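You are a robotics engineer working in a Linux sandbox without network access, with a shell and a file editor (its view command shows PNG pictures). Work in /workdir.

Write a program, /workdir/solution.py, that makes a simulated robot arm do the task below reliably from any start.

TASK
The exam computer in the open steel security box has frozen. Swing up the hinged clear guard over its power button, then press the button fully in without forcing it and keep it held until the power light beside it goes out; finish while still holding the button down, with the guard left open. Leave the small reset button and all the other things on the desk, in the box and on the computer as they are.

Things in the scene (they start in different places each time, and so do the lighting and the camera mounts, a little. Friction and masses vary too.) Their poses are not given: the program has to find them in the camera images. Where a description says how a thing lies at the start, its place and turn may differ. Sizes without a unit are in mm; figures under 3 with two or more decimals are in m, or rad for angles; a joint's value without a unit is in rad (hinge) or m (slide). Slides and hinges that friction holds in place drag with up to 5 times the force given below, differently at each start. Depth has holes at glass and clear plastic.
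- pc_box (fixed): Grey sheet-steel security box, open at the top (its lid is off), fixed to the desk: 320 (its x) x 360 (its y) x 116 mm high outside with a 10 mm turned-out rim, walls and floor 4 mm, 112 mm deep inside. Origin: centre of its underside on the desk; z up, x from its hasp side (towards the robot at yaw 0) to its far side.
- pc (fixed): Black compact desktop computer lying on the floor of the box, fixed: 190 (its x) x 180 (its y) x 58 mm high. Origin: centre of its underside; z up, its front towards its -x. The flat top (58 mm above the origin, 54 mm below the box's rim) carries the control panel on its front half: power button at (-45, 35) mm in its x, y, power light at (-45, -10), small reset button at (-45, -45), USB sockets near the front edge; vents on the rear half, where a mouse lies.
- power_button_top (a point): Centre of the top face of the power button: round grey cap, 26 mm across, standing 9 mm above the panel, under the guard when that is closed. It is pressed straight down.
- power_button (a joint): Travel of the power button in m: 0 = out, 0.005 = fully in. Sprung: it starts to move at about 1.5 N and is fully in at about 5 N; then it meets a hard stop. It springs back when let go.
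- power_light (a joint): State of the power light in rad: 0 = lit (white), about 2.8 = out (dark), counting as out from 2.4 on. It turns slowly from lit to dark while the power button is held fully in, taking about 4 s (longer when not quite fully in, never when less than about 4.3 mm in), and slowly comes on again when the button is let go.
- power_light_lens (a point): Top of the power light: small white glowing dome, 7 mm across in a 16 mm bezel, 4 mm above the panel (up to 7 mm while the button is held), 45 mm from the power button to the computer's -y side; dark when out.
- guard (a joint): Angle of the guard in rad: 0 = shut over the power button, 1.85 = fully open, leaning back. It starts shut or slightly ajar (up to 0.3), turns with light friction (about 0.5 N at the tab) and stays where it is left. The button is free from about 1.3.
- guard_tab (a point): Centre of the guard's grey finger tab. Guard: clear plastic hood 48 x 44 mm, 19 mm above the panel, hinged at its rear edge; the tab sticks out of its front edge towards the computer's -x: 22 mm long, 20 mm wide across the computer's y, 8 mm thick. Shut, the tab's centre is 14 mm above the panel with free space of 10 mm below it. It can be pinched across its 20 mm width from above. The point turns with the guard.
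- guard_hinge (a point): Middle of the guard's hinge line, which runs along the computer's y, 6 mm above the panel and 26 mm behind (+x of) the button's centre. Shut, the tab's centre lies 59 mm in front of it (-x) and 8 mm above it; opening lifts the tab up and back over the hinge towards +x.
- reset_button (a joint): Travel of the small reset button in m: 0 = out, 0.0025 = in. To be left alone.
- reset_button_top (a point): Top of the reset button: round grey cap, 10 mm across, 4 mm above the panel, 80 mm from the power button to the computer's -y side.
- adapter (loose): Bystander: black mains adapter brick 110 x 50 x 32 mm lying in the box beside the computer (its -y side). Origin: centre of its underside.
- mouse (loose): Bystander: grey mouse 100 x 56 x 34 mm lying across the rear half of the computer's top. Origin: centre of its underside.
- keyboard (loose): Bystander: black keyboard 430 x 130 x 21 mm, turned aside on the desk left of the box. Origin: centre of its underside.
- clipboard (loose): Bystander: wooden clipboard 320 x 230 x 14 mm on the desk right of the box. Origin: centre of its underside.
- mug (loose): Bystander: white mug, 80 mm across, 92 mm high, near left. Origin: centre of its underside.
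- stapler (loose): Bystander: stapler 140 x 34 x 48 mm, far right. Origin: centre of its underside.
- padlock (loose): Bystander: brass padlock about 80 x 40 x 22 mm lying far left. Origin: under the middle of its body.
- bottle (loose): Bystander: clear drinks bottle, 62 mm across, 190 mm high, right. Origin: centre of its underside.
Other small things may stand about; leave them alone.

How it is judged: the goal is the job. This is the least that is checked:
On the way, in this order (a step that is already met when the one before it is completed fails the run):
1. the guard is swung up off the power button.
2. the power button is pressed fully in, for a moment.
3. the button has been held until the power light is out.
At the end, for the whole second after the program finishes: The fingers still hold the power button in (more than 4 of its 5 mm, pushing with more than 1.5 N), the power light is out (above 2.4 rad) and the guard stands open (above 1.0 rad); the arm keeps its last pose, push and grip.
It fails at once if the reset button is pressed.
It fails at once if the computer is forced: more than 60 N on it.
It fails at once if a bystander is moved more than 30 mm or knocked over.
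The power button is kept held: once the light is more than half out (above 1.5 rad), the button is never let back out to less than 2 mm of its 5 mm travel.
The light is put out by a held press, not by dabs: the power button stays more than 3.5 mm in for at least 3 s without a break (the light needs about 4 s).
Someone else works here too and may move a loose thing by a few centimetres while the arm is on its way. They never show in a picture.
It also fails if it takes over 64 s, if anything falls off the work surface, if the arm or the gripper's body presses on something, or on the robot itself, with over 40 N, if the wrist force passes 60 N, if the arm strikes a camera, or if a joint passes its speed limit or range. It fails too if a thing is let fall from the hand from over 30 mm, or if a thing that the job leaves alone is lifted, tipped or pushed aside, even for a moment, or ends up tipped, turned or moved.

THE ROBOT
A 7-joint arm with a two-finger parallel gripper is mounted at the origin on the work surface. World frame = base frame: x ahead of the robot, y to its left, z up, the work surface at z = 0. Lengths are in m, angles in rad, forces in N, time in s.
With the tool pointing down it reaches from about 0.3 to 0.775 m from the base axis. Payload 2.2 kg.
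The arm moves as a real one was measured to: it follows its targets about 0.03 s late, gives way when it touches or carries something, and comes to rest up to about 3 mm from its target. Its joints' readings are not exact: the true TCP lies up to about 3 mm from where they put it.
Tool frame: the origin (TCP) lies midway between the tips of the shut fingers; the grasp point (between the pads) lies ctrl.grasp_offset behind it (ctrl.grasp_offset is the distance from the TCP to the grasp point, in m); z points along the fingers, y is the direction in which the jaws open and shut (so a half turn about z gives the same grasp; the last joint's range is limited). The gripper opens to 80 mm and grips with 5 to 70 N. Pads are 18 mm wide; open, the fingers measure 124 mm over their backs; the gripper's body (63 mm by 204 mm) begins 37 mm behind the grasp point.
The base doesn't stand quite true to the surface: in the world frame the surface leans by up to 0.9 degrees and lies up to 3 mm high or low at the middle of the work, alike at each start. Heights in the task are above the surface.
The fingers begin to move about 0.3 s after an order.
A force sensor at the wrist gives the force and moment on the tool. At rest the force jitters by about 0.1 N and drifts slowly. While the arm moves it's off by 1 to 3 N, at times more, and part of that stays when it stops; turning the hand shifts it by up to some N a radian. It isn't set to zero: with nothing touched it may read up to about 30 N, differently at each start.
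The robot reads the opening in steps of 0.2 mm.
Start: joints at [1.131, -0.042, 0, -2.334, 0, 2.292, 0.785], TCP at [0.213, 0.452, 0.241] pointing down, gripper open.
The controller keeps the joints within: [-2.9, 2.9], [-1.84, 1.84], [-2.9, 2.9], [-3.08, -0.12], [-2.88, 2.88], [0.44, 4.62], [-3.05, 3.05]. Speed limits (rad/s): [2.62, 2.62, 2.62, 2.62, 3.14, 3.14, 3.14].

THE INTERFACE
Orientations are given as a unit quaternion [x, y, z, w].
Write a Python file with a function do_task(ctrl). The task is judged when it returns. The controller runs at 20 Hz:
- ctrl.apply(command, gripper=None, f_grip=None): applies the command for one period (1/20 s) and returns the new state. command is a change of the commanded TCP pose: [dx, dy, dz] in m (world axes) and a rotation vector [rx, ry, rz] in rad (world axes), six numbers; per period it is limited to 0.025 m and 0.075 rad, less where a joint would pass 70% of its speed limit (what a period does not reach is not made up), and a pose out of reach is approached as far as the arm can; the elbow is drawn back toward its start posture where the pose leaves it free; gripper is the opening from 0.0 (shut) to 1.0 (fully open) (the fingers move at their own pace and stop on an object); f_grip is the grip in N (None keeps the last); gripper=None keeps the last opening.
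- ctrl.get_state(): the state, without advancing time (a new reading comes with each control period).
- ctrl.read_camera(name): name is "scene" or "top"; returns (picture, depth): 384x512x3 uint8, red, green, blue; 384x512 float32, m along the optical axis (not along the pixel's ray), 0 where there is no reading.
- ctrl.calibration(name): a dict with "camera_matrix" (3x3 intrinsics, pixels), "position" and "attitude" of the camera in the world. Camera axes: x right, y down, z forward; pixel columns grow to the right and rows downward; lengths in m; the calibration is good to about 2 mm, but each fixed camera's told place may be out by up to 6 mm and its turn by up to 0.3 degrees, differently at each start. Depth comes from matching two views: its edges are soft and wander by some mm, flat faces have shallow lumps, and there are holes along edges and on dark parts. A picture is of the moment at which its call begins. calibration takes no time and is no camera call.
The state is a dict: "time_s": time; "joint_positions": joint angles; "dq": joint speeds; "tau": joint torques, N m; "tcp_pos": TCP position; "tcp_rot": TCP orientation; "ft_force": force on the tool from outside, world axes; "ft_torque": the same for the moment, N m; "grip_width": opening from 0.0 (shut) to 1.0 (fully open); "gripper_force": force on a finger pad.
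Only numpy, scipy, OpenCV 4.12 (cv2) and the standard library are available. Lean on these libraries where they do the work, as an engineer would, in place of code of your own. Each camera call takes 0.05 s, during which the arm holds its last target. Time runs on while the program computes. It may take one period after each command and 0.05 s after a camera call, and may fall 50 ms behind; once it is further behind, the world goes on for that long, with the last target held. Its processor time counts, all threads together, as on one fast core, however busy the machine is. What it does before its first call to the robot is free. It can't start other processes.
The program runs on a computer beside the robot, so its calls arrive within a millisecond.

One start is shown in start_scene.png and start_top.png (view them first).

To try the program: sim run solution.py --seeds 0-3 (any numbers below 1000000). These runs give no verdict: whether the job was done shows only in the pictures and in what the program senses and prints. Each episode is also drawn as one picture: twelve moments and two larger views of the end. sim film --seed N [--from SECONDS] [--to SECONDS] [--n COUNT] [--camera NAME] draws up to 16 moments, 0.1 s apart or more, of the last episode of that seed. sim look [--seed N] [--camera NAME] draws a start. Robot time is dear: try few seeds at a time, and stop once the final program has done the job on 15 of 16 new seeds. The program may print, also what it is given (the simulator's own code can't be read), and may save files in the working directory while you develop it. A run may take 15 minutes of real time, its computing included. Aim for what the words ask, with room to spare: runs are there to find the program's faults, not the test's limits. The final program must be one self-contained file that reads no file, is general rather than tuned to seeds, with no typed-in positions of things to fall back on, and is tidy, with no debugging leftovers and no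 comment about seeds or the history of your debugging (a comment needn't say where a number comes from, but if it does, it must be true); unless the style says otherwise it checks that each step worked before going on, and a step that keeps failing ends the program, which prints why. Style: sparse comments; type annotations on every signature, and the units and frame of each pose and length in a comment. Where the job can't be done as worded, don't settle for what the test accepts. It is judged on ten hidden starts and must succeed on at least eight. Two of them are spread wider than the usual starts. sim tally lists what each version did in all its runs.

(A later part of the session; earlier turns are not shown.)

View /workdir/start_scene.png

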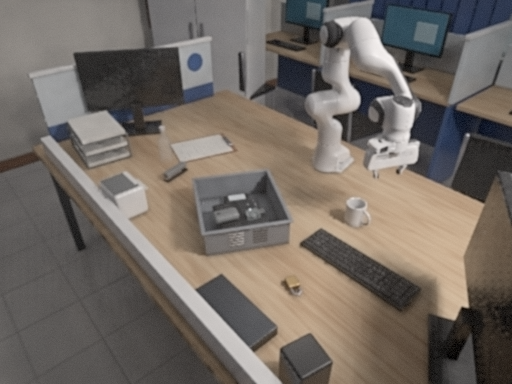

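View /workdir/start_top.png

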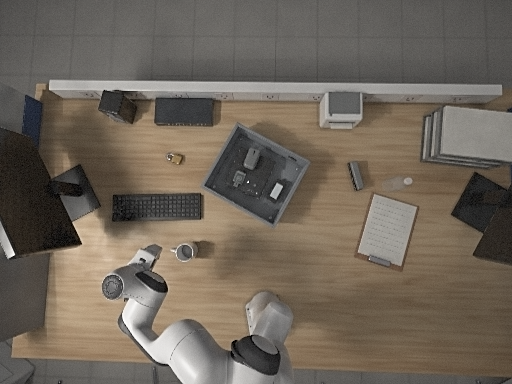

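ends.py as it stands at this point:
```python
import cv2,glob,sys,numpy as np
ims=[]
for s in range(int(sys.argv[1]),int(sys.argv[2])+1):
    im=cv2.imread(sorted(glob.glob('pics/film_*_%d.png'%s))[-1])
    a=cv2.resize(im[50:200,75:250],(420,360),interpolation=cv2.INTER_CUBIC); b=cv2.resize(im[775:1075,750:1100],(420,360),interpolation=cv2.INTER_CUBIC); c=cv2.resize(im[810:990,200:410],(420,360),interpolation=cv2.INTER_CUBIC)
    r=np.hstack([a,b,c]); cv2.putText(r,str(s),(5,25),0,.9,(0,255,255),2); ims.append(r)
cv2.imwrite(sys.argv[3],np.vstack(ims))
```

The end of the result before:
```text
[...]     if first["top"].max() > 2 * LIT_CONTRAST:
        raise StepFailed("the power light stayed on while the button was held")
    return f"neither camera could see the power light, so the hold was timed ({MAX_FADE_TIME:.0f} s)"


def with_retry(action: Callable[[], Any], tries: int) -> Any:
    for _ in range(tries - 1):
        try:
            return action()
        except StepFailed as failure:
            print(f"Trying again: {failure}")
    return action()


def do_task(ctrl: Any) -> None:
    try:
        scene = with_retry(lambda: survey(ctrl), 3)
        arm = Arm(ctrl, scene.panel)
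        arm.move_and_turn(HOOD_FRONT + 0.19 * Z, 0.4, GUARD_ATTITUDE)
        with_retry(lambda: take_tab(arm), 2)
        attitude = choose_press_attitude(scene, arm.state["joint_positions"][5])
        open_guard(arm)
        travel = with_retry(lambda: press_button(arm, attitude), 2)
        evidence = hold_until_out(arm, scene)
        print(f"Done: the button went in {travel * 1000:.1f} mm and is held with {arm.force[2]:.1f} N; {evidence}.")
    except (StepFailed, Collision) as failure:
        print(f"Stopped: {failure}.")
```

```bash
cd /workdir; sim run solution.py --seeds 200-207 | grep -v -e drawn -e printed:
```

```text
seed 200: ran (42.82 s, 0.17 s of it while the program computed)
  peaks (forces smoothed over 0.04 s; joint_speed as a share of its limit): {'wrist_N': 12.22, 'joint_speed': 0.43}
    Done: the button went in 5.6 mm and is held with 10.1 N; the top camera saw the power light go dark.
seed 201: ran (42.06 s, 0.21 s of it while the program computed)
  peaks (forces smoothed over 0.04 s; joint_speed as a share of its limit): {'wrist_N': 12.17, 'joint_speed': 0.4}
    Done: the button went in 5.5 mm and is held with 9.9 N; the top camera saw the power light go dark.
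seed 202: ran (40.11 s, 0.21 s of it while the program computed)
  peaks (forces smoothed over 0.04 s; joint_speed as a share of its limit): {'wrist_N': 10.93, 'joint_speed': 0.29}
    Done: the button went in 5.7 mm and is held with 10.0 N; the scene camera saw the power light go dark.
seed 203: ran (40.95 s, 0.2 s of it while the program computed)
  peaks (forces smoothed over 0.04 s; joint_speed as a share of its limit): {'wrist_N': 11.03, 'joint_speed': 0.36}
    Done: the button went in 5.5 mm and is held with 10.0 N; the scene camera saw the power light go dark.
seed 204: ran (42.25 s, 0.15 s of it while the program computed)
  peaks (forces smoothed over 0.04 s; joint_speed as a share of its limit): {'wrist_N': 11.27, 'joint_speed': 0.36}
    Done: the button went in 5.6 mm and is held with 10.0 N; the top camera saw the power light go dark.
seed 205: ran (41.31 s, 0.16 s of it while the program computed)
  peaks (forces smoothed over 0.04 s; joint_speed as a share of its limit): {'wrist_N': 11.83, 'joint_speed': 0.27}
    Done: the button went in 5.6 mm and is held with 9.9 N; the top camera saw the power light go dark.
seed 206: ran (39.12 s, 0.17 s of it while the program computed)
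  peaks (forces smoothed over 0.04 s; joint_speed as a share of its limit): {'wrist_N': 10.42, 'joint_speed': 0.28}
    Done: the button went in 5.6 mm and is held with 10.0 N; the scene camera saw the power light go dark.
seed 207: ran (43.04 s, 0.14 s of it while the program computed)
  peaks (forces smoothed over 0.04 s; joint_speed as a share of its limit): {'wrist_N': 11.72, 'joint_speed': 0.31}
    Done: the button went in 5.7 mm and is held with 10.1 N; neither camera could see the power light, so the hold was timed (8 s).
8 run
```

```bash
cd /workdir; sim run solution.py --seeds 208-215 | grep -v -e drawn -e printed:; python3 ends.py 200 207 a.png; python3 ends.py 208 215 b.png; python3 -c "
import cv2,numpy as np
for n,o in(('a','v0'),('b','v1')):
    i=cv2.imread(n+'.png'); cv2.imwrite(o+'.png',cv2.resize(np.hstack([i[:1440],i[1440:]]),None,fx=.8,fy=.8,interpolation=cv2.INTER_AREA))"; sim tally
```

View /workdir/v0.png

View /workdir/v1.png

```text
seed 208: ran (38.91 s, 0.16 s of it while the program computed)
  peaks (forces smoothed over 0.04 s; joint_speed as a share of its limit): {'wrist_N': 10.76, 'joint_speed': 0.26}
    Done: the button went in 5.4 mm and is held with 10.0 N; the scene camera saw the power light go dark.
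seed 209: ran (41.12 s, 0.17 s of it while the program computed)
  peaks (forces smoothed over 0.04 s; joint_speed as a share of its limit): {'wrist_N': 10.5, 'joint_speed': 0.41}
    Done: the button went in 5.5 mm and is held with 10.0 N; the top camera saw the power light go dark.
seed 210: ran (39.02 s, 0.17 s of it while the program computed)
  peaks (forces smoothed over 0.04 s; joint_speed as a share of its limit): {'wrist_N': 11.23, 'joint_speed': 0.26}
    Done: the button went in 5.5 mm and is held with 9.9 N; the scene camera saw the power light go dark.
seed 211: ran (40.41 s, 0.16 s of it while the program computed)
  peaks (forces smoothed over 0.04 s; joint_speed as a share of its limit): {'wrist_N': 10.53, 'joint_speed': 0.27}
    Done: the button went in 5.5 mm and is held with 10.0 N; the scene camera saw the power light go dark.
seed 212: ran (40.7 s, 0.15 s of it while the program computed)
  peaks (forces smoothed over 0.04 s; joint_speed as a share of its limit): {'wrist_N': 10.76, 'joint_speed': 0.26}
    Done: the button went in 4.9 mm and is held with 10.0 N; the scene camera saw the power light go dark.
seed 213: ran (43.5 s, 0.15 s of it while the program computed)
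  peaks (forces smoothed over 0.04 s; joint_speed as a share of its limit): {'wrist_N': 12.2, 'joint_speed': 0.38}
    Done: the button went in 5.3 mm and is held with 9.9 N; the top camera saw the power light go dark.
seed 214: ran (40.47 s, 0.17 s of it while the program computed)
  peaks (forces smoothed over 0.04 s; joint_speed as a share of its limit): {'wrist_N': 10.4, 'joint_speed': 0.26}
    Done: the button went in 5.6 mm and is held with 9.9 N; the scene camera saw the power light go dark.
seed 215: ran (44.25 s, 0.15 s of it while the program computed)
  peaks (forces smoothed over 0.04 s; joint_speed as a share of its limit): {'wrist_N': 12.02, 'joint_speed': 0.27}
    Done: the button went in 5.6 mm and is held with 9.9 N; neither camera could see the power light, so the hold was timed (8 s).
8 run
version 1, cap.py: 4 runs, on seeds 0-3; peak wrist force 0 N, highest fall 0 mm, largest shift of a thing to be left alone 0 mm
version 2, e1.py: 2 runs, on seeds 0-1; peak wrist force 15 N, highest fall 0 mm, largest shift of a thing to be left alone 0 mm
version 3, dev.py: 3 runs, on seeds 0-2; peak wrist force 13 N, highest fall 0 mm, largest shift of a thing to be left alone 0 mm
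version 4, dev.py: 6 runs, on seeds 0,2,4-7; peak wrist force 12 N, highest fall 0 mm, largest shift of a thing to be left alone 0 mm
version 5, solution.py: 10 runs, on seeds 100-109; peak wrist force 12 N, highest fall 0 mm, largest shift of a thing to be left alone 0 mm
version 6, dev.py: 3 runs, on seeds 103,107,109; peak wrist force 12 N, highest fall 0 mm, largest shift of a thing to be left alone 0 mm
version 7, solution.py as it stands: 16 runs, on seeds 200-215; peak wrist force 12 N, highest fall 0 mm, largest shift of a thing to be left alone 0 mm
```

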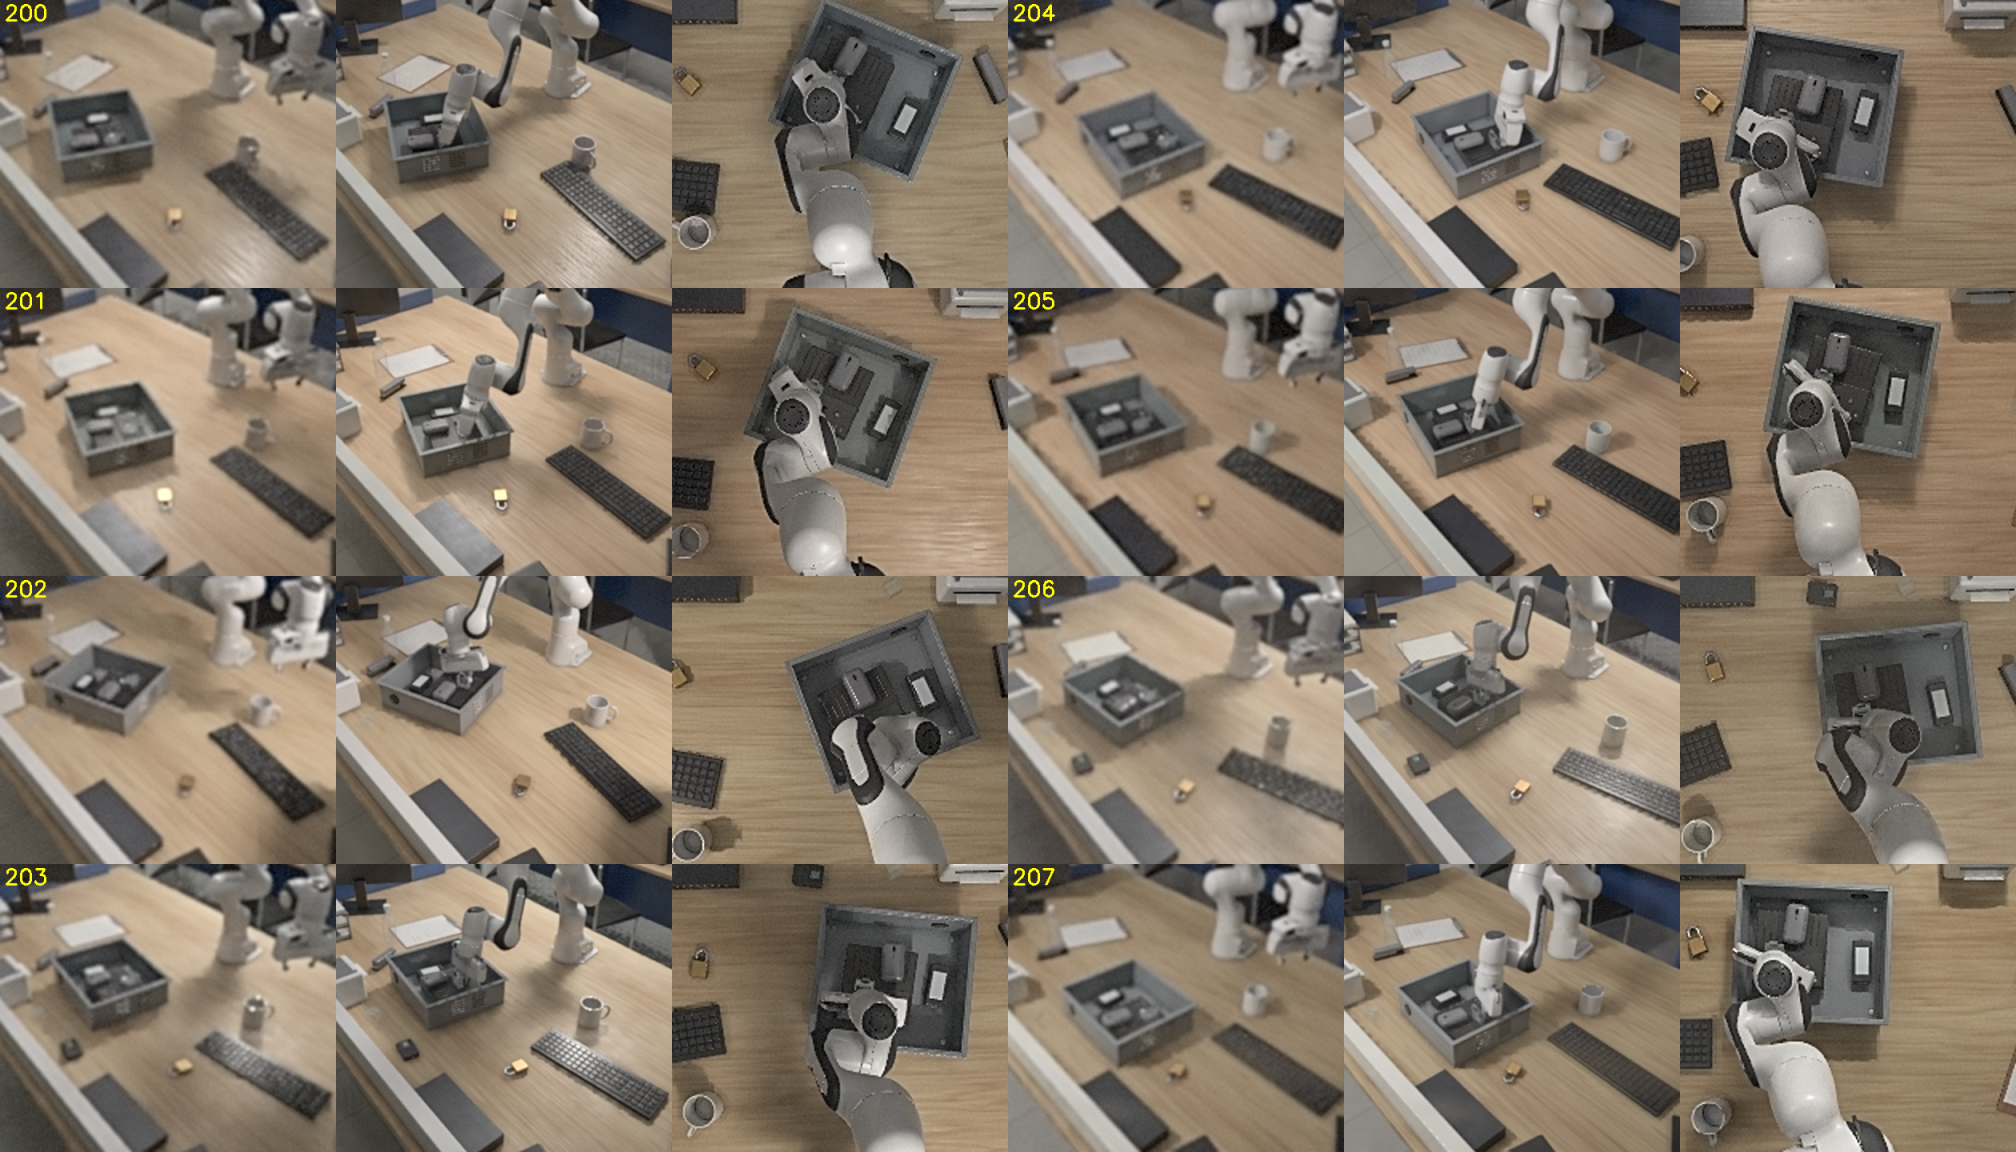

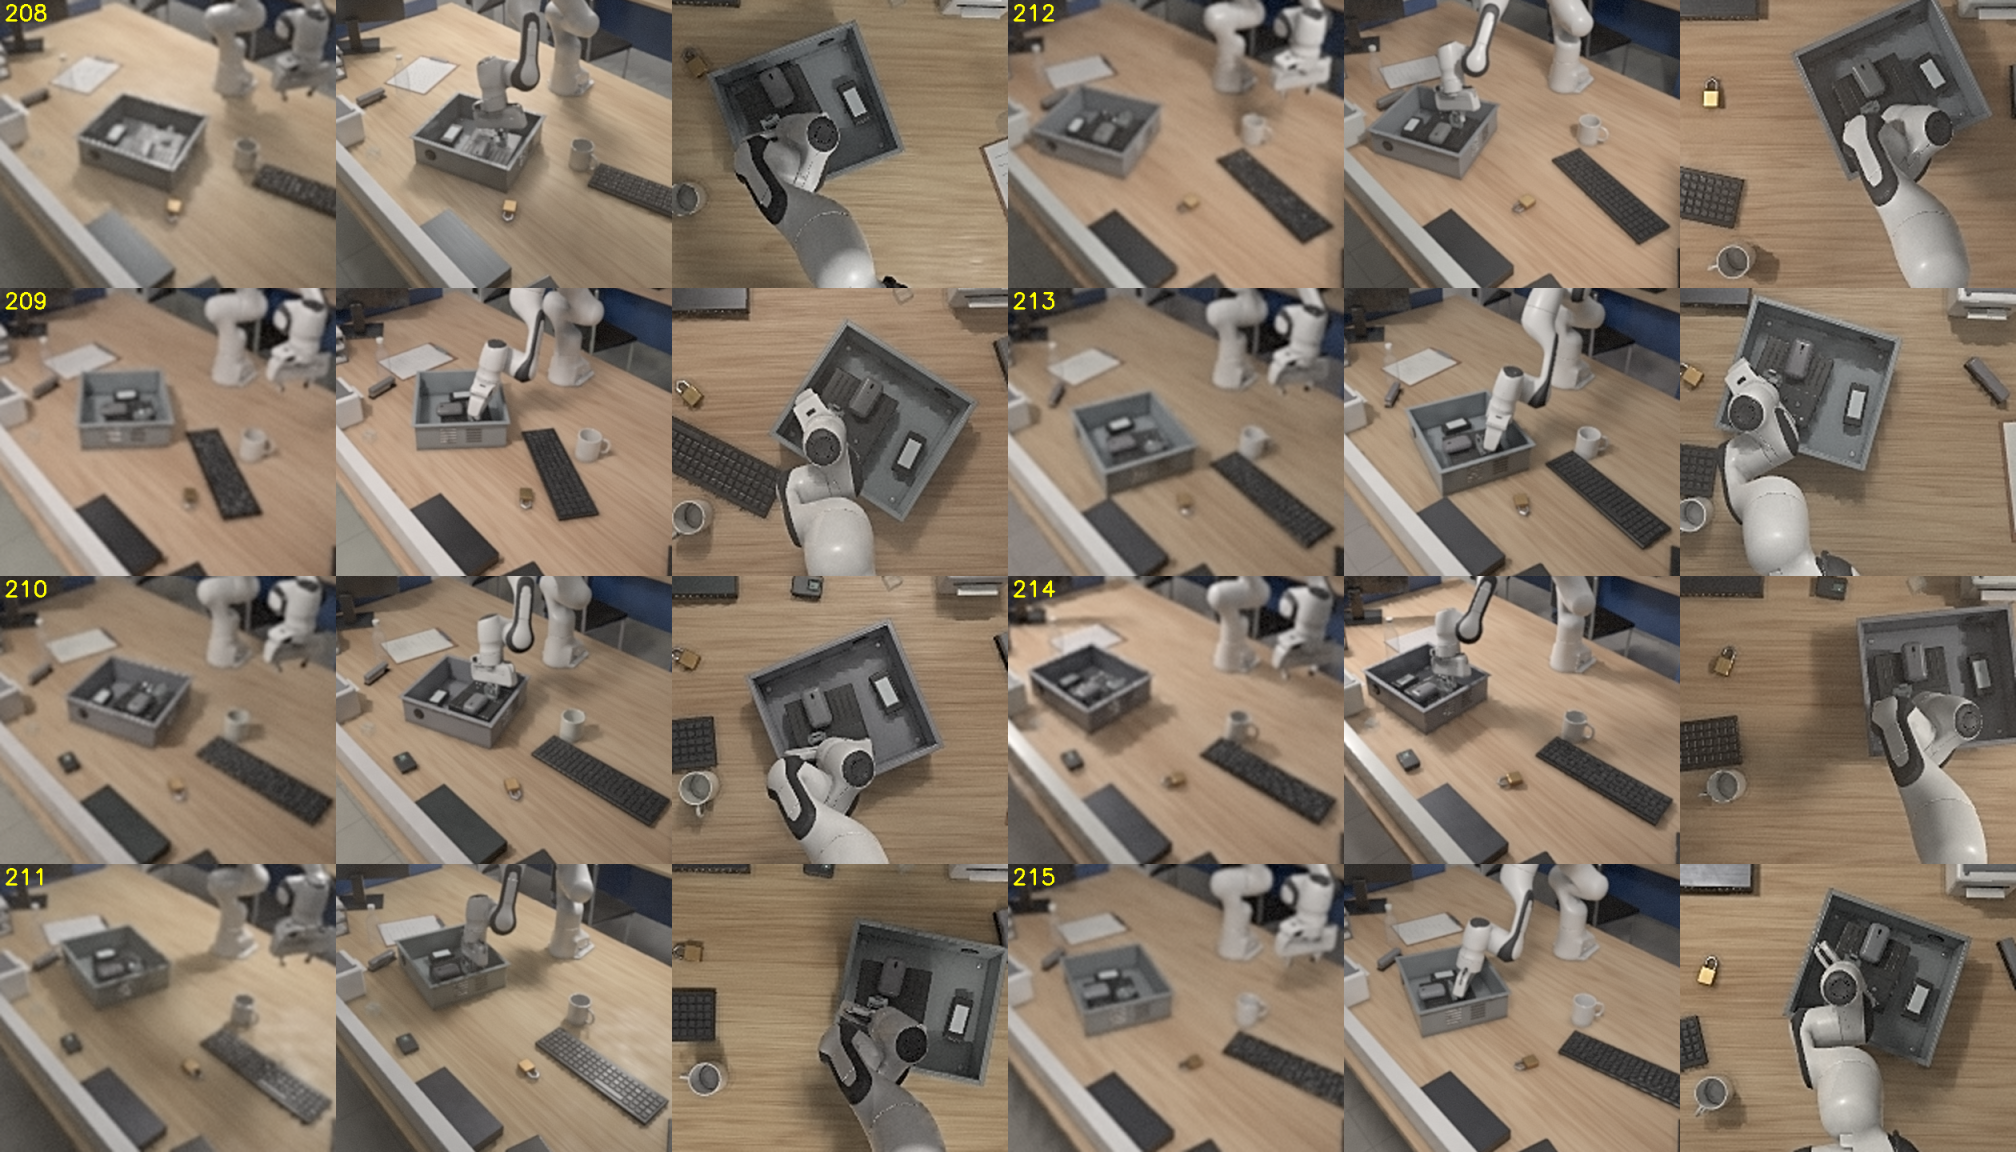

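```bash
cd /workdir; rm -rf d __pycache__ a.png b.png v0.png v1.png out.txt mk.sh arm.py cap.py dev.py e1.py ends.py kin.py logc.py mouse.py per.py plot.py pv.py srch.py tper.py view.py; ls
```

```text
pics
solution.py
start_scene.png
start_top.png
```

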